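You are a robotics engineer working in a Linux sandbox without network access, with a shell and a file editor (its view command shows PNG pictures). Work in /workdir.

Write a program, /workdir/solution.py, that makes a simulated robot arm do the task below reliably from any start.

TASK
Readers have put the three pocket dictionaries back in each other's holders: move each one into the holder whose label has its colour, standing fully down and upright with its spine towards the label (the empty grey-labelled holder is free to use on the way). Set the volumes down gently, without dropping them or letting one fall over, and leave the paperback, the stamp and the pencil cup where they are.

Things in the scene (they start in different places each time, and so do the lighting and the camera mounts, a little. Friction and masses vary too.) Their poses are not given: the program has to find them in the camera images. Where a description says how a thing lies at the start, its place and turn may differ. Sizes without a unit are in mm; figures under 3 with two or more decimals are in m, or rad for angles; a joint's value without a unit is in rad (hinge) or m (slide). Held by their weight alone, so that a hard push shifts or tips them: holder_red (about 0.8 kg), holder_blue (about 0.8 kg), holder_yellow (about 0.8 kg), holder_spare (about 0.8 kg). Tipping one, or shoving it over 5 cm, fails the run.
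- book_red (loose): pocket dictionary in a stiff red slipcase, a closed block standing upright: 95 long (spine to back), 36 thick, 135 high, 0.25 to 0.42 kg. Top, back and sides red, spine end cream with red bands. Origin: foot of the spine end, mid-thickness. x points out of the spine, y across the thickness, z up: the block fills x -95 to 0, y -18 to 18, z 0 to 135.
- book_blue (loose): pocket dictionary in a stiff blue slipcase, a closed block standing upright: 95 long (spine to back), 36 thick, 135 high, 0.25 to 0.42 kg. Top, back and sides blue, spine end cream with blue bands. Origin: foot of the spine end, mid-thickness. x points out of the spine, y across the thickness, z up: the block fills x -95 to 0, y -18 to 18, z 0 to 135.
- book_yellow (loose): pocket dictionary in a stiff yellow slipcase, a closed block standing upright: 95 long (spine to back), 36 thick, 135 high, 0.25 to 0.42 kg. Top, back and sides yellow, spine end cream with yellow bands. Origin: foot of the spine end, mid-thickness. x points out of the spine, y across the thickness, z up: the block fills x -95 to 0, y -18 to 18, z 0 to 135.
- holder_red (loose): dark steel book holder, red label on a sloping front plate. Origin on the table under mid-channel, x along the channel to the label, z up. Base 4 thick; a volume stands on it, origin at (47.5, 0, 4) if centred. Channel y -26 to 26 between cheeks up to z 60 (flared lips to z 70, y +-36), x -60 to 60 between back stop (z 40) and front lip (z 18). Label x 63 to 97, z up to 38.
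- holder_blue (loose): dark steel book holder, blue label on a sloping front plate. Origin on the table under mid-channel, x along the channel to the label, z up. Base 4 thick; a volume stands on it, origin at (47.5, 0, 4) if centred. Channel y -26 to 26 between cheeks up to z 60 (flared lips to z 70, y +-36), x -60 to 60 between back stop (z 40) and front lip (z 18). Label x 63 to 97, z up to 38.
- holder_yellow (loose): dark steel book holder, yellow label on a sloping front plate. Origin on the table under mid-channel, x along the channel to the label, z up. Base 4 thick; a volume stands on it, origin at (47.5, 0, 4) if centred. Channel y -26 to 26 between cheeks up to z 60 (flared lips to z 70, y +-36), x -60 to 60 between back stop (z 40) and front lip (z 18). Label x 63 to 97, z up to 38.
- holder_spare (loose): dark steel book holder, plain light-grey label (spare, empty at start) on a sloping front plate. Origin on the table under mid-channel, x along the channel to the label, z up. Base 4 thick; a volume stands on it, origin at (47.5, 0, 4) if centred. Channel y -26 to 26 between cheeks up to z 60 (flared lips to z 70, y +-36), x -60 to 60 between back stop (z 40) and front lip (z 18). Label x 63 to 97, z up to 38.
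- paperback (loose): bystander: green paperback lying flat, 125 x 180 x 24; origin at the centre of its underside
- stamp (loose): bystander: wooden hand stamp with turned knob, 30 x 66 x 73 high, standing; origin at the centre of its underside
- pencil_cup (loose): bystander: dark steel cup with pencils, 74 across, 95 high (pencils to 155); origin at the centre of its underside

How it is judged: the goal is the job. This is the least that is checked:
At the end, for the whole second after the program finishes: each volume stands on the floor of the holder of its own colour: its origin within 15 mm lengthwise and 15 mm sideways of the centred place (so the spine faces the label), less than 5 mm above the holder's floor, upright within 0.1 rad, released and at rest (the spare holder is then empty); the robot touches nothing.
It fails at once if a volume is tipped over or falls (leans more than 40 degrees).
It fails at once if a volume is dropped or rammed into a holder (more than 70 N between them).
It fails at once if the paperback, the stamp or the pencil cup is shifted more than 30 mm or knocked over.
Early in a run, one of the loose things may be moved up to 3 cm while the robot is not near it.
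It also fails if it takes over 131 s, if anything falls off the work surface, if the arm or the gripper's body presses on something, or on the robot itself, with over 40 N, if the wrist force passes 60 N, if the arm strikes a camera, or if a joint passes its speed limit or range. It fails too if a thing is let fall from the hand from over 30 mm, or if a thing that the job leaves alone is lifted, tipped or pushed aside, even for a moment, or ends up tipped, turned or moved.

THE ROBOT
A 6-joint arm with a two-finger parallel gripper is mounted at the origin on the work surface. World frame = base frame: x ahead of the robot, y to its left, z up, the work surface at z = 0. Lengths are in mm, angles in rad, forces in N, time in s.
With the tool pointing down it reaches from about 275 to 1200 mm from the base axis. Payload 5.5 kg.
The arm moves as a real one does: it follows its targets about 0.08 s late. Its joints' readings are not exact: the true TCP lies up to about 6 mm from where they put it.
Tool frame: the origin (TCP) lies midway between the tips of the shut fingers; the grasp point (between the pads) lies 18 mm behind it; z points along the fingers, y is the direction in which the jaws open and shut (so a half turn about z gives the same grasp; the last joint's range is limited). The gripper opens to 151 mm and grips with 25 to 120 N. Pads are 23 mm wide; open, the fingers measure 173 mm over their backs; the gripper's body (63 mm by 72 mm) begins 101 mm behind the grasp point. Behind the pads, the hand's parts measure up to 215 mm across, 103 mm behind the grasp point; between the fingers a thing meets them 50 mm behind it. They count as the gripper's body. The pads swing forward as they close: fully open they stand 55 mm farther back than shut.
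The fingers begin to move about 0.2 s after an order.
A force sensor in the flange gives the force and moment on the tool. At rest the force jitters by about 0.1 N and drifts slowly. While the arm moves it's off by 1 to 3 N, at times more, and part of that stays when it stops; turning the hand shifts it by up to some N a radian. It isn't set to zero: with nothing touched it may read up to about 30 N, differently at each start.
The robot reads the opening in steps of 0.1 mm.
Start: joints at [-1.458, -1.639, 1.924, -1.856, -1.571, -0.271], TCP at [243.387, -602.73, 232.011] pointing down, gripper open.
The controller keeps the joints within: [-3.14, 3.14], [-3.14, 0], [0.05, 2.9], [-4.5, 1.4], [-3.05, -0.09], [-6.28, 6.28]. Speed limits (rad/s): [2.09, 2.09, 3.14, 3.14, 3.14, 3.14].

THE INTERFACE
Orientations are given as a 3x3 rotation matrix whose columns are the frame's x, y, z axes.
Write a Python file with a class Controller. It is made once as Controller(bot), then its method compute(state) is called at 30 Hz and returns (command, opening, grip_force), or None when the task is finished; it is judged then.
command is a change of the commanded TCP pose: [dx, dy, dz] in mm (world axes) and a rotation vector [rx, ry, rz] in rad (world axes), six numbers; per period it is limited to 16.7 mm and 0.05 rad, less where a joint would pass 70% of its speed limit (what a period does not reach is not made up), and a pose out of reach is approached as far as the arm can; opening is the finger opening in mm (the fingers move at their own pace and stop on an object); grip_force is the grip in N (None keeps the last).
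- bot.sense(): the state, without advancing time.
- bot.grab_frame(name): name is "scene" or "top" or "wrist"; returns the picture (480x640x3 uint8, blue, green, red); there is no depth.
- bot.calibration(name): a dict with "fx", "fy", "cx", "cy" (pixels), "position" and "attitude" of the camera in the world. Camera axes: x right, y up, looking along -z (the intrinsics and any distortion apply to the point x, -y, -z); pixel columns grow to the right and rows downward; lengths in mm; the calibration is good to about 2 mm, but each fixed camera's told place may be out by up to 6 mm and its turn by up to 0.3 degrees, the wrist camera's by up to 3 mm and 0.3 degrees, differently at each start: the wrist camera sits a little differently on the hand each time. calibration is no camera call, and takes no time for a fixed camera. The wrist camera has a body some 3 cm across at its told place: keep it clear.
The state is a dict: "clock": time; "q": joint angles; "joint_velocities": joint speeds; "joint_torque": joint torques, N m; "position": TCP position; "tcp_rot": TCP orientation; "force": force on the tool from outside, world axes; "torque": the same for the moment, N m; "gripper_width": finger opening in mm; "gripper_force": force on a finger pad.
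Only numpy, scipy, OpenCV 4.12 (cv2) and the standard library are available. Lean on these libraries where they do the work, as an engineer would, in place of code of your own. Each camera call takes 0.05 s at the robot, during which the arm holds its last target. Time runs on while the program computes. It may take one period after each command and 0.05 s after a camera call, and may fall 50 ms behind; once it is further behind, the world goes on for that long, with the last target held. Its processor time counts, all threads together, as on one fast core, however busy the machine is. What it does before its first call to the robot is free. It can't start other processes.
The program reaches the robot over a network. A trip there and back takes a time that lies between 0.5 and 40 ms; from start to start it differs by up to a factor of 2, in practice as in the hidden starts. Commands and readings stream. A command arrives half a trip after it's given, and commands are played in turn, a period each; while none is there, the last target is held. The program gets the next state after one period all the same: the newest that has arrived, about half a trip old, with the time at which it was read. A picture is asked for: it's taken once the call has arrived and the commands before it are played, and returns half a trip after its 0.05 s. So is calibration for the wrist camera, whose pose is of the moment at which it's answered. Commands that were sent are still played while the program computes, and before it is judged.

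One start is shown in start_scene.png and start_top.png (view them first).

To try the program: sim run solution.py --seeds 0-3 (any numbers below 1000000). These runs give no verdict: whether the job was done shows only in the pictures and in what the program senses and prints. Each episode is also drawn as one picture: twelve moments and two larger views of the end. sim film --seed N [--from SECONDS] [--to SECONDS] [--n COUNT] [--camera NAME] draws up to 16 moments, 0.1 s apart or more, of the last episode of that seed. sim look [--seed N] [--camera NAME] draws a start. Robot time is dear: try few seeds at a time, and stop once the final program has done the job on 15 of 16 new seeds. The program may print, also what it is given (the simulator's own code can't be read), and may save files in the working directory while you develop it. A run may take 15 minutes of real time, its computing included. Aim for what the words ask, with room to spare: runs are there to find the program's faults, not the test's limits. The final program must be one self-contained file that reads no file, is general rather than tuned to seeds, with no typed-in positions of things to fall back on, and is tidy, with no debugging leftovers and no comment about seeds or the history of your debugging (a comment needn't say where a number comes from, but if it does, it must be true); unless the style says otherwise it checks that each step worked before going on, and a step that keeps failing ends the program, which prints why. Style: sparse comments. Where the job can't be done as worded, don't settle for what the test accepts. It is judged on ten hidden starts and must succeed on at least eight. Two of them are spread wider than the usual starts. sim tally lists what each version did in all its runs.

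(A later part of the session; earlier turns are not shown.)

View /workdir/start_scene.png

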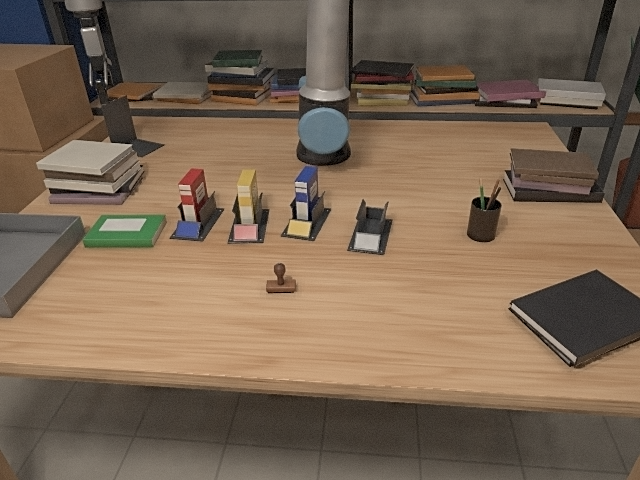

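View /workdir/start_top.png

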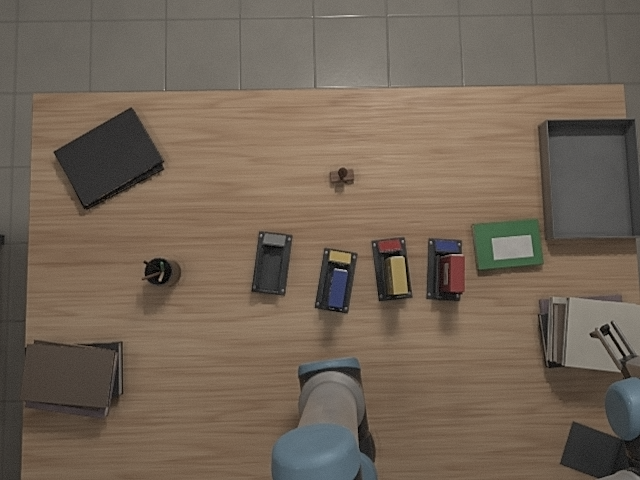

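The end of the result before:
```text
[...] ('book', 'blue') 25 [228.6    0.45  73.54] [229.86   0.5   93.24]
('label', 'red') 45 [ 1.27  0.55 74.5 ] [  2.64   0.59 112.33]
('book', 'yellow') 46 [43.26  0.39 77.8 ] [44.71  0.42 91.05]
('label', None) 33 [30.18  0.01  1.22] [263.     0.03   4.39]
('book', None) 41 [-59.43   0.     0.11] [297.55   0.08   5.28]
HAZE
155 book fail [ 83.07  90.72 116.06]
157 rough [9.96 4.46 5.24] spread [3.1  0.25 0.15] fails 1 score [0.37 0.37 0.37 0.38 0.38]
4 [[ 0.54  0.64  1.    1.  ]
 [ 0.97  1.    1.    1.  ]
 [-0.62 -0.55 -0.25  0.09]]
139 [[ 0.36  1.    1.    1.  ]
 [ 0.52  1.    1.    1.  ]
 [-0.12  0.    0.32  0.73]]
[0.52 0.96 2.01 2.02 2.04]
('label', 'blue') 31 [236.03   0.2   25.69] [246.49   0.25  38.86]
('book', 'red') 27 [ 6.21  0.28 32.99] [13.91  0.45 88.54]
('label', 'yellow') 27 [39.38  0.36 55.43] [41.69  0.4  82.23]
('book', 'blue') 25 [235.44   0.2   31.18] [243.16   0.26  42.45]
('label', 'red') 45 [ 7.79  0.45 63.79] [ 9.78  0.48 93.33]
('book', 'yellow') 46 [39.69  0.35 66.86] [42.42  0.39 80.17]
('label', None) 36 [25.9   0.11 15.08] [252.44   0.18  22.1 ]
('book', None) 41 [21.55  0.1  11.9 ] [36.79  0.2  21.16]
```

```bash
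cd /workdir; sed -n 1,235p solution.py; awk 'length>110' solution.py; sim run solution.py --seeds 1000-1003
```

```text
"""Sorts three pocket dictionaries into the holders labelled with their colours.

The top camera finds the holders roughly. The wrist camera measures each one from
straight above just before it is used. Volumes are set down under force control.
Lengths are in mm; a pose on the table is (x, y, yaw).
"""
from collections import namedtuple
from dataclasses import dataclass

import cv2
import numpy as np
from scipy.ndimage import gaussian_filter1d
from scipy.optimize import least_squares
from scipy.spatial.transform import Rotation

RATE = 30
TIME_LIMIT = 128.0
TRIES = 3
MAX_TRANSFERS = 6

FLOOR_Z = 4.0
BOOK_TOP = FLOOR_Z + 135.0
BOOK_LENGTH, BOOK_WIDTH = 95.0, 36.0
SPINE_STRIP = 3.0  # cream part of a volume's top face
PLATE = (-70.0, 100.0, 47.0)  # a holder's base plate: back x, front x, half width
IN_SIGHT_X = -20.0  # a carried volume hides the plate behind this
LABEL_CENTRE = (82.0, 20.0)  # x, z
HUES = {"red": 0.0, "yellow": 46.0, "blue": 230.0}
COLOUR_AXES = {"red": (0, -1, 1), "yellow": (-1, 1, 0), "blue": (1, -1, 0)}  # BGR weights
SPARE = "spare"

TRAVEL_Z = 280.0  # a carried volume clears the other volumes and the pencils
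GRASP_Z = 98.0
LOOK_XS = (35.0, 45.0, 28.0, 40.0)  # camera's place along a holder, try by try
OPENING = 54.0
GRIP = 30.0
BUMP_FORCE = 10.0
TOUCH_FORCE = 6.0
TOUCH_SPEED = 5.0
TOUCH_RANGE = 7.0
HAND_DOWN = np.diag([1.0, -1.0, -1.0])

View = namedtuple("View", "image camera")
Book = namedtuple("Book", "colour pose backwards")


class Failure(Exception):
    pass


@dataclass(eq=False)
class Holder:
    pose: np.ndarray
    label: str = None
    book: Book = None

    def is_sorted(self):
        if self.book is None or self.book.colour != self.label or self.book.backwards:
            return False
        along, across, _ = to_local(self.pose, [*self.book.pose[:2], 0])
        return abs(along) < 11 and abs(across) < 9


def turn(yaw):
    return Rotation.from_euler("z", yaw).as_matrix()


def to_world(pose, points):
    return np.asarray(points, float) @ turn(pose[2]).T + [pose[0], pose[1], 0.0]


def to_local(pose, points):
    return (np.asarray(points, float) - [pose[0], pose[1], 0.0]) @ turn(pose[2])


def shifted(pose, dx, dy=0.0, dyaw=0.0):
    return np.append(to_world(pose, [dx, dy, 0])[:2], pose[2] + dyaw)


def distance(a, b):
    return np.hypot(a[0] - b[0], a[1] - b[1])


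def span(half, step):
    return np.arange(-int(half / step), int(half / step) + 1) * step


def grid(xs, ys, z):
    x, y = np.meshgrid(xs, ys, indexing="ij")
    return np.dstack([x, y, np.full(x.shape, z)])


def sample(view, points):
    """Colours at a 2-D array of world points; NaN outside the picture."""
    cam = view.camera
    p = (points - cam["position"]) @ cam["attitude"]
    u = (cam["cx"] - cam["fx"] * p[..., 0] / p[..., 2]).astype(np.float32)
    v = (cam["cy"] + cam["fy"] * p[..., 1] / p[..., 2]).astype(np.float32)
    return cv2.remap(view.image, u, v, cv2.INTER_LINEAR, borderValue=(np.nan,) * 3)


def patch_colour(view, pose, x, z, half_x, half_y):
    points = to_world(pose, grid(x + span(half_x, 1.0), span(half_y, 1.0), z))
    return np.median(np.nan_to_num(sample(view, points)), (0, 1))


def colour_name(bgr):
    """The nearest of the volumes' colours, or None for grey."""
    hue, saturation, _ = cv2.cvtColor(np.float32([[bgr]]), cv2.COLOR_BGR2HSV)[0, 0]
    if saturation < 0.18 or np.ptp(bgr) < 22:
        return None
    return min(HUES, key=lambda name: abs((hue - HUES[name] + 180) % 360 - 180))


def not_table(colours, step, darkness):
    """0 on bare wood and the green paperback, rising to 1 on things that are darker or of another tint."""
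    colours = np.where(np.isnan(colours), np.nanmedian(colours, (0, 1)), colours)
    tint = np.diff(np.log(colours + 4.0), axis=-1)
    green_blue, red_green = tint[..., 0], tint[..., 1]
    wood = np.median(tint[(red_green > 0.05) & (green_blue > 0.08)], axis=0)
    off_tint = np.linalg.norm(tint - wood, axis=-1) / np.linalg.norm(wood)
    red = colours[..., 2]
    light = cv2.medianBlur(red.astype(np.uint8), int(150 / step) * 2 + 1) + 1.0
    other = np.clip(np.maximum(2.5 * off_tint - 0.75, darkness * (0.8 - red / light)), 0, 1)
    paperback = np.uint8((red_green < -0.05) & (green_blue > 0.05))
    for operation, size in ((cv2.MORPH_OPEN, 12), (cv2.MORPH_CLOSE, 90), (cv2.MORPH_DILATE, 12)):
        paperback = cv2.morphologyEx(paperback, operation, np.ones((int(size / step) | 1,) * 2, np.uint8))
    return np.where(paperback, 0, other).astype(np.float32)


def side_templates(yaw, step, whole):
    """Kernels that compare bands just inside and outside each side of the plate, or of its front part."""
    back, front, half = PLATE if whole else (IN_SIGHT_X, *PLATE[1:])
    p = grid(span(135, step), span(135, step), 0.0) @ turn(yaw)
    gaps = np.array([p[..., 0] - front, p[..., 1] - half, -p[..., 1] - half, back - p[..., 0]])
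    width = 20 if whole else 8
    kernels = []
    for k, gap in enumerate(gaps if whole else gaps[:3]):
        band = (np.delete(gaps, k, 0).max(0) < 0) * np.clip((width - abs(gap)) / step, 0, 1)
        inner, outer = band * np.clip(-gap / step, 0, 1), band * np.clip(gap / step, 0, 1)
        kernels.append((inner / inner.sum() - outer / outer.sum()).astype(np.float32))
    return kernels


def match_plates(view, xs, ys, yaws, allowed, whole=True):
    """Yields rough holder poses, best first, at the places that allowed(x, y) admits."""
    step = xs[1] - xs[0]
    points = grid(xs, ys, FLOOR_Z)
    other = not_table(sample(view, points), step, darkness=3.0 if whole else 1.5)
    scores = []
    for yaw in yaws:
        contrast = np.array([cv2.filter2D(other, -1, kernel, borderType=cv2.BORDER_REPLICATE)
                             for kernel in side_templates(yaw, step, whole)])
        scores.append((contrast.mean(0) + contrast.min(0)) / 2)
    x, y = points[..., 0], points[..., 1]
    best, which = np.max(scores, 0) * allowed(x, y), np.argmax(scores, 0)
    while best.max() > 0.15:
        at = np.unravel_index(best.argmax(), best.shape)
        yield np.array([x[at], y[at], yaws[which[at]]])
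        best[np.hypot(x - x[at], y - y[at]) < 90] = 0


def outline(back, front, half):
    """Points round a rectangle, and their outward normals."""
    rows = [(x, s * half, 0, s) for x in np.arange(back + 4, front - 3, 3.0) for s in (-1, 1)]
    rows += [(x, y, s, 0) for y in span(half - 3, 1.5) for x, s in ((back, -1), (front, 1))]
    return np.hsplit(np.array(rows), 2)


def fit_edges(view, pose, points, normals, z, feature):
    """Moves an outline onto edges where the feature rises outwards; None if it does not fit."""
    lever = points[:, 0] * normals[:, 1] - points[:, 1] * normals[:, 0]
    jacobian = np.column_stack([normals, lever / 100, np.ones(len(points))])  # x, y, yaw, swell
    for reach in (7.0, 4.0, 3.0):
        offsets = span(reach + 2, 0.25)
        probes = points[:, None] + offsets[:, None] * normals[:, None]
        colours = sample(view, to_world(pose, np.dstack([probes, np.full(probes.shape[:2], z)])))
        slope = np.nan_to_num(gaussian_filter1d(feature(colours), 3, axis=1, order=1))[:, 8:-8]
        found = offsets[8:-8][slope.argmax(1)]
        clear = slope.max(1) >= 0.2 * np.median(slope.max(1))
        fit = least_squares(lambda d: (jacobian @ d - found)[clear], np.zeros(4),
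                            lambda d: jacobian[clear], loss="cauchy", f_scale=0.7).x
        pose = shifted(pose, fit[0], fit[1], fit[2] / 100)
    agrees = clear & (abs(jacobian @ fit - found) < 1.5)
    ends = normals[:, 0] != 0
    good = agrees[ends].mean() > 0.4 and agrees[~ends].mean() > 0.6 and abs(fit[3]) < 2
    return pose if good else None


def find_holder(view, guess):
    return next(match_plates(view, guess[0] + span(175, 2.5), guess[1] + span(175, 2.5),
                             guess[2] + span(0.36, 0.05),
                             lambda x, y: distance((x, y), guess) < 55, whole=False), None)


def wood_against_steel(colours):
    log = np.log(colours + 15)
    return log.max(-1) + 3 * np.clip(log[..., 2] - log[..., 0], 0, 0.5)


def fit_holder(view, rough):
    points, normals = outline(*PLATE)
    seen = points[:, 0] > IN_SIGHT_X
    return fit_edges(view, rough, points[seen], normals[seen], FLOOR_Z, wood_against_steel)


def fit_book(view, holder_pose, colour):
    """The volume in a holder. Its pose is of its middle, pointing the holder's way."""
    axis = np.float32(COLOUR_AXES[colour])
    case = BOOK_LENGTH - SPINE_STRIP
    xs, ys = span(70, 1.0), span(35, 1.0)
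    strength = np.nan_to_num(sample(view, to_world(holder_pose, grid(xs, ys, BOOK_TOP))) @ axis)
    cover = cv2.blur(strength, (int(BOOK_WIDTH), int(case)), borderType=cv2.BORDER_CONSTANT)
    i, j = np.unravel_index(cover.argmax(), cover.shape)
    pose = fit_edges(view, shifted(holder_pose, xs[i], ys[j]),
                     *outline(-case / 2, case / 2, BOOK_WIDTH / 2), BOOK_TOP,
                     lambda colours: -colours @ axis)
    if pose is None:
        return None
    front, back = (max(patch_colour(view, pose, end * (case / 2 + out), BOOK_TOP, 0, 10).min()
                       for out in (1, 2)) for end in (1, -1))
    backwards = back > 1.8 * front
    return Book(colour, shifted(pose, (-0.5 if backwards else 0.5) * SPINE_STRIP), backwards)


def next_transfer(holders):
    """A volume whose own holder is empty goes home; otherwise one is moved out of the way."""
    empty = next(h for h in holders if h.book is None)
    wrong = [h for h in holders if h.book and not h.is_sorted()]
    for source in wrong:
        if source.book.colour == empty.label:
            return source, empty
    return min(wrong, key=lambda h: distance(h.pose, empty.pose)), empty


seed 1000: ran (79.29 s, 2.3 s of it while the program computed)
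  peaks (forces smoothed over 0.04 s; joint_speed as a share of its limit): {'wrist_N': 9.07, 'joint_speed': 0.45}
  printed:
    yellow volume: red holder -> spare holder, 0.5 mm off centre
    red volume: blue holder -> red holder, 0.8 mm off centre
    blue volume: yellow holder -> blue holder, 0.0 mm off centre
    yellow volume: spare holder -> yellow holder, 0.6 mm off centre
    Done: each volume stands in the holder of its colour.
seed 1001: ran (80.46 s, 2.36 s of it while the program computed)
  peaks (forces smoothed over 0.04 s; joint_speed as a share of its limit): {'wrist_N': 11.52, 'joint_speed': 0.44}
  printed:
    blue volume: yellow holder -> spare holder, 0.2 mm off centre
    yellow volume: red holder -> yellow holder, 0.6 mm off centre
    red volume: blue holder -> red holder, 0.9 mm off centre
    blue volume: spare holder -> blue holder, 1.0 mm off centre
    Done: each volume stands in the holder of its colour.
seed 1002: ran (80.38 s, 2.35 s of it while the program computed)
  peaks (forces smoothed over 0.04 s; joint_speed as a share of its limit): {'wrist_N': 9.89, 'joint_speed': 0.45}
  printed:
    red volume: blue holder -> spare holder, 0.5 mm off centre
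    blue volume: yellow holder -> blue holder, 0.3 mm off centre
    yellow volume: red holder -> yellow holder, 0.9 mm off centre
    red volume: spare holder -> red holder, 0.5 mm off centre
    Done: each volume stands in the holder of its colour.
seed 1003: ran (81.15 s, 2.34 s of it while the program computed)
  peaks (forces smoothed over 0.04 s; joint_speed as a share of its limit): {'wrist_N': 9.11, 'joint_speed': 0.43}
  printed:
    yellow volume: red holder -> spare holder, 0.8 mm off centre
    red volume: blue holder -> red holder, 0.4 mm off centre
    blue volume: yellow holder -> blue holder, 0.5 mm off centre
    yellow volume: spare holder -> yellow holder, 1.2 mm off centre
    Done: each volume stands in the holder of its colour.
seed 1000 drawn, picture: /workdir/pics/film_15_1000.png
seed 1001 drawn, picture: /workdir/pics/film_15_1001.png
seed 1002 drawn, picture: /workdir/pics/film_15_1002.png
seed 1003 drawn, picture: /workdir/pics/film_15_1003.png
4 run
```

```bash
cd /workdir; sim run solution.py --seeds 1004-1009 | grep -v drawn
```

```text
seed 1004: ran (79.2 s, 2.39 s of it while the program computed)
  peaks (forces smoothed over 0.04 s; joint_speed as a share of its limit): {'wrist_N': 10.3, 'joint_speed': 0.43}
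  printed:
    red volume: blue holder -> spare holder, 0.2 mm off centre
    blue volume: yellow holder -> blue holder, 0.7 mm off centre
    yellow volume: red holder -> yellow holder, 1.5 mm off centre
    red volume: spare holder -> red holder, 0.5 mm off centre
    Done: each volume stands in the holder of its colour.
seed 1005: ran (84.57 s, 2.69 s of it while the program computed)
  peaks (forces smoothed over 0.04 s; joint_speed as a share of its limit): {'wrist_N': 9.28, 'joint_speed': 0.44}
  printed:
    blue volume: yellow holder -> spare holder, 0.5 mm off centre
    yellow volume: red holder -> yellow holder, 0.1 mm off centre
    red volume: blue holder -> red holder, 0.4 mm off centre
    blue volume: spare holder -> blue holder, 0.6 mm off centre
    Done: each volume stands in the holder of its colour.
seed 1006: ran (83.66 s, 2.47 s of it while the program computed)
  peaks (forces smoothed over 0.04 s; joint_speed as a share of its limit): {'wrist_N': 9.24, 'joint_speed': 0.43}
  printed:
    blue volume: yellow holder -> spare holder, 0.8 mm off centre
    yellow volume: red holder -> yellow holder, 0.1 mm off centre
    red volume: blue holder -> red holder, 0.6 mm off centre
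    blue volume: spare holder -> blue holder, 1.7 mm off centre
    Done: each volume stands in the holder of its colour.
seed 1007: ran (84.02 s, 2.46 s of it while the program computed)
  peaks (forces smoothed over 0.04 s; joint_speed as a share of its limit): {'wrist_N': 11.18, 'joint_speed': 0.42}
  printed:
    red volume: blue holder -> spare holder, 0.3 mm off centre
    blue volume: yellow holder -> blue holder, 1.3 mm off centre
    yellow volume: red holder -> yellow holder, 0.5 mm off centre
    red volume: spare holder -> red holder, 1.6 mm off centre
    Done: each volume stands in the holder of its colour.
seed 1008: ran (83.79 s, 2.26 s of it while the program computed)
  peaks (forces smoothed over 0.04 s; joint_speed as a share of its limit): {'wrist_N': 9.69, 'joint_speed': 0.48}
  printed:
    red volume: blue holder -> spare holder, 1.4 mm off centre
    blue volume: yellow holder -> blue holder, 1.8 mm off centre
    yellow volume: red holder -> yellow holder, 0.4 mm off centre
    red volume: spare holder -> red holder, 0.2 mm off centre
    Done: each volume stands in the holder of its colour.
seed 1009: ran (80.98 s, 2.31 s of it while the program computed)
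  peaks (forces smoothed over 0.04 s; joint_speed as a share of its limit): {'wrist_N': 9.63, 'joint_speed': 0.43}
  printed:
    yellow volume: red holder -> spare holder, 0.5 mm off centre
    red volume: blue holder -> red holder, 0.3 mm off centre
    blue volume: yellow holder -> blue holder, 0.5 mm off centre
    yellow volume: spare holder -> yellow holder, 1.3 mm off centre
    Done: each volume stands in the holder of its colour.
6 run
```

```bash
cd /workdir; sim run solution.py --seeds 1010-1015 | grep -v drawn; sim tally; python3 -c "
import cv2,glob,numpy as np
I=[cv2.imread(glob.glob(f'pics/film_*_{s}.png')[0]) for s in range(1000,1016)]
T=[cv2.resize(np.hstack([i[50:190,0:300],i[500:640,900:1200]]),None,fx=1.6,fy=1.6,interpolation=cv2.INTER_CUBIC) for i in I]
cv2.imwrite('m.png',np.vstack([np.hstack(T[k:k+2]) for k in range(0,16,2)]))"
```

View /workdir/m.png

```text
seed 1010: ran (84.48 s, 2.27 s of it while the program computed)
  peaks (forces smoothed over 0.04 s; joint_speed as a share of its limit): {'wrist_N': 12.3, 'joint_speed': 0.44}
  printed:
    yellow volume: red holder -> spare holder, 0.8 mm off centre
    red volume: blue holder -> red holder, 1.3 mm off centre
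    blue volume: yellow holder -> blue holder, 0.4 mm off centre
    yellow volume: spare holder -> yellow holder, 0.7 mm off centre
    Done: each volume stands in the holder of its colour.
seed 1011: ran (83.49 s, 2.19 s of it while the program computed)
  peaks (forces smoothed over 0.04 s; joint_speed as a share of its limit): {'wrist_N': 11.9, 'joint_speed': 0.43}
  printed:
    red volume: blue holder -> spare holder, 1.1 mm off centre
    blue volume: yellow holder -> blue holder, 0.4 mm off centre
    yellow volume: red holder -> yellow holder, 0.8 mm off centre
    red volume: spare holder -> red holder, 1.2 mm off centre
    Done: each volume stands in the holder of its colour.
seed 1012: ran (81.09 s, 2.33 s of it while the program computed)
  peaks (forces smoothed over 0.04 s; joint_speed as a share of its limit): {'wrist_N': 10.86, 'joint_speed': 0.44}
  printed:
    yellow volume: red holder -> spare holder, 0.9 mm off centre
    red volume: blue holder -> red holder, 0.4 mm off centre
    blue volume: yellow holder -> blue holder, 0.3 mm off centre
    yellow volume: spare holder -> yellow holder, 0.4 mm off centre
    Done: each volume stands in the holder of its colour.
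seed 1013: ran (84.21 s, 2.32 s of it while the program computed)
  peaks (forces smoothed over 0.04 s; joint_speed as a share of its limit): {'wrist_N': 8.51, 'joint_speed': 0.43}
  printed:
    red volume: blue holder -> spare holder, 0.2 mm off centre
    blue volume: yellow holder -> blue holder, 0.1 mm off centre
    yellow volume: red holder -> yellow holder, 1.3 mm off centre
    red volume: spare holder -> red holder, 0.7 mm off centre
    Done: each volume stands in the holder of its colour.
seed 1014: ran (81.16 s, 2.33 s of it while the program computed)
  peaks (forces smoothed over 0.04 s; joint_speed as a share of its limit): {'wrist_N': 8.83, 'joint_speed': 0.44}
  printed:
    red volume: blue holder -> spare holder, 0.4 mm off centre
    blue volume: yellow holder -> blue holder, 1.4 mm off centre
    yellow volume: red holder -> yellow holder, 0.3 mm off centre
    red volume: spare holder -> red holder, 0.2 mm off centre
    Done: each volume stands in the holder of its colour.
seed 1015: ran (81.74 s, 2.36 s of it while the program computed)
  peaks (forces smoothed over 0.04 s; joint_speed as a share of its limit): {'wrist_N': 9.73, 'joint_speed': 0.42}
  printed:
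    blue volume: yellow holder -> spare holder, 0.4 mm off centre
    yellow volume: red holder -> yellow holder, 0.9 mm off centre
    red volume: blue holder -> red holder, 2.0 mm off centre
    blue volume: spare holder -> blue holder, 1.3 mm off centre
    Done: each volume stands in the holder of its colour.
6 run
version 1, probe.py: 1 runs, on seeds 1; peak wrist force 1 N, highest fall 0 mm, largest shift of a thing to be left alone 0 mm
version 2, probe2.py: 3 runs, on seeds 24,30,41; peak wrist force 3 N, highest fall 0 mm, largest shift of a thing to be left alone 0 mm
version 3, dev.py: 1 runs, on seeds 24; peak wrist force 10 N, highest fall 0 mm, largest shift of a thing to be left alone 0 mm
version 4, dev.py: 3 runs, on seeds 24,30,41; peak wrist force 11 N, highest fall 0 mm, largest shift of a thing to be left alone 0 mm
version 5, dev1.py: 1 runs, on seeds 17; peak wrist force 7 N, highest fall 0 mm, largest shift of a thing to be left alone 0 mm
version 6, dev2.py: 1 runs, on seeds 35; peak wrist force 27 N, highest fall 1 mm, largest shift of a thing to be left alone 0 mm
version 7, dev1.py: 1 runs, on seeds 17; peak wrist force 9 N, highest fall 0 mm, largest shift of a thing to be left alone 0 mm
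version 8, solution.py as it stands: 16 runs, on seeds 1000-1015; peak wrist force 12 N, highest fall 0 mm, largest shift of a thing to be left alone 0 mm
```

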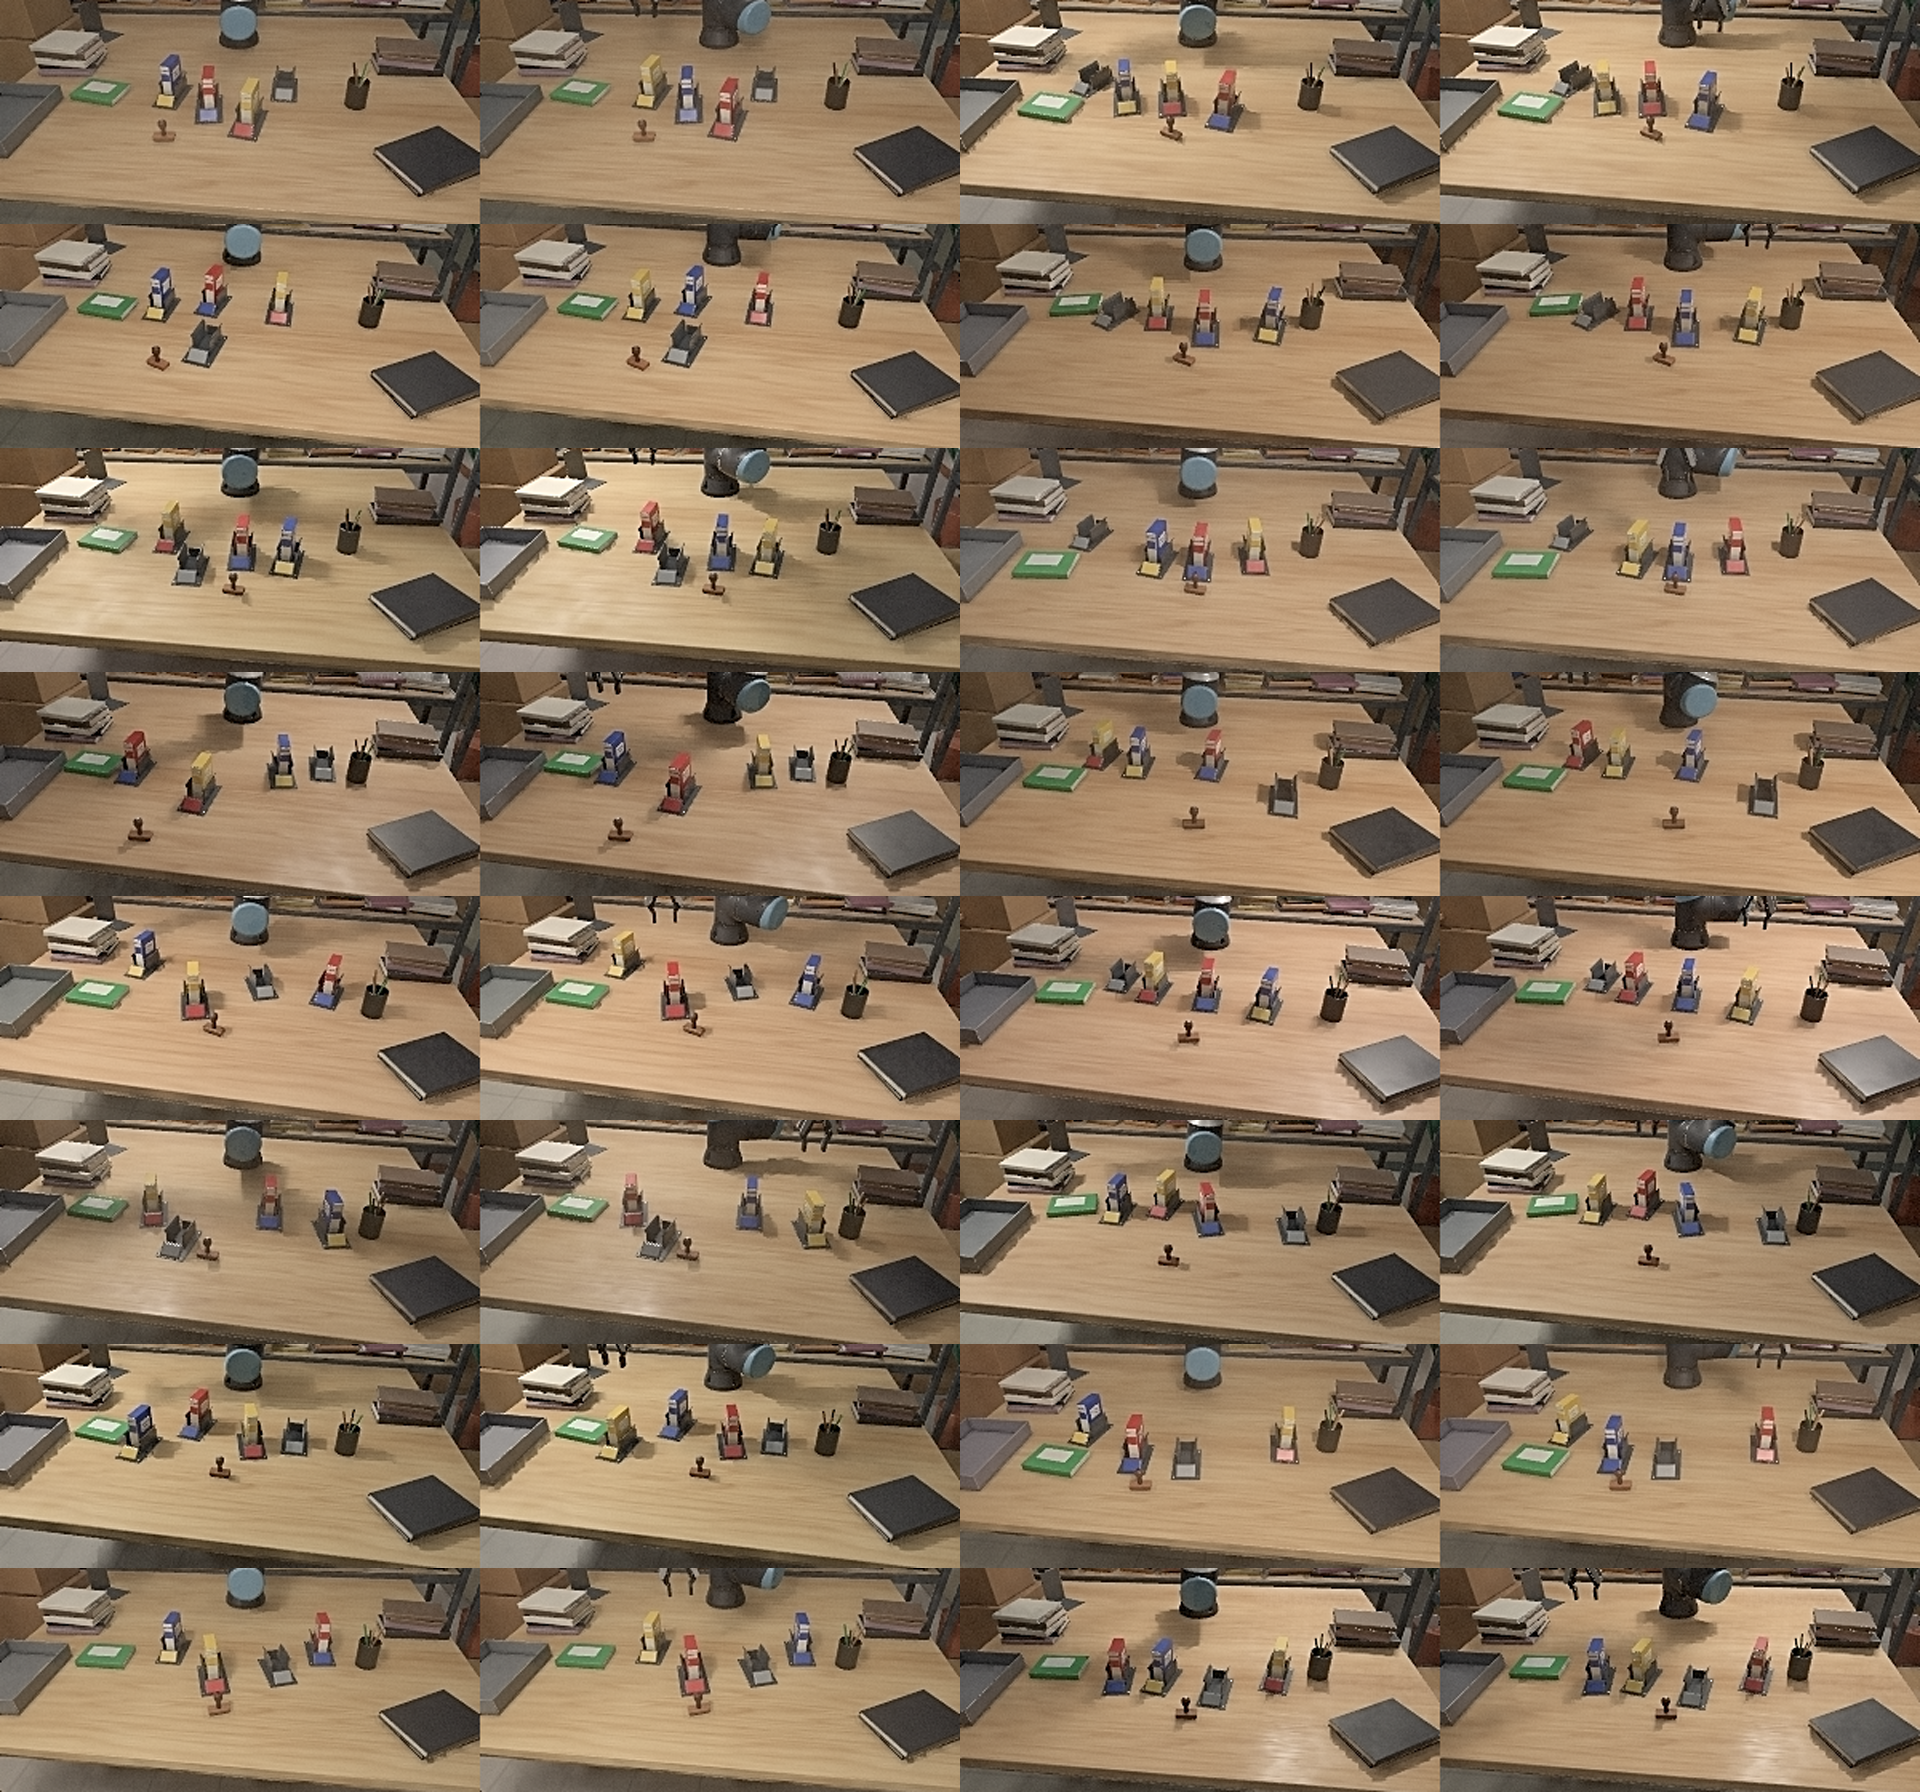

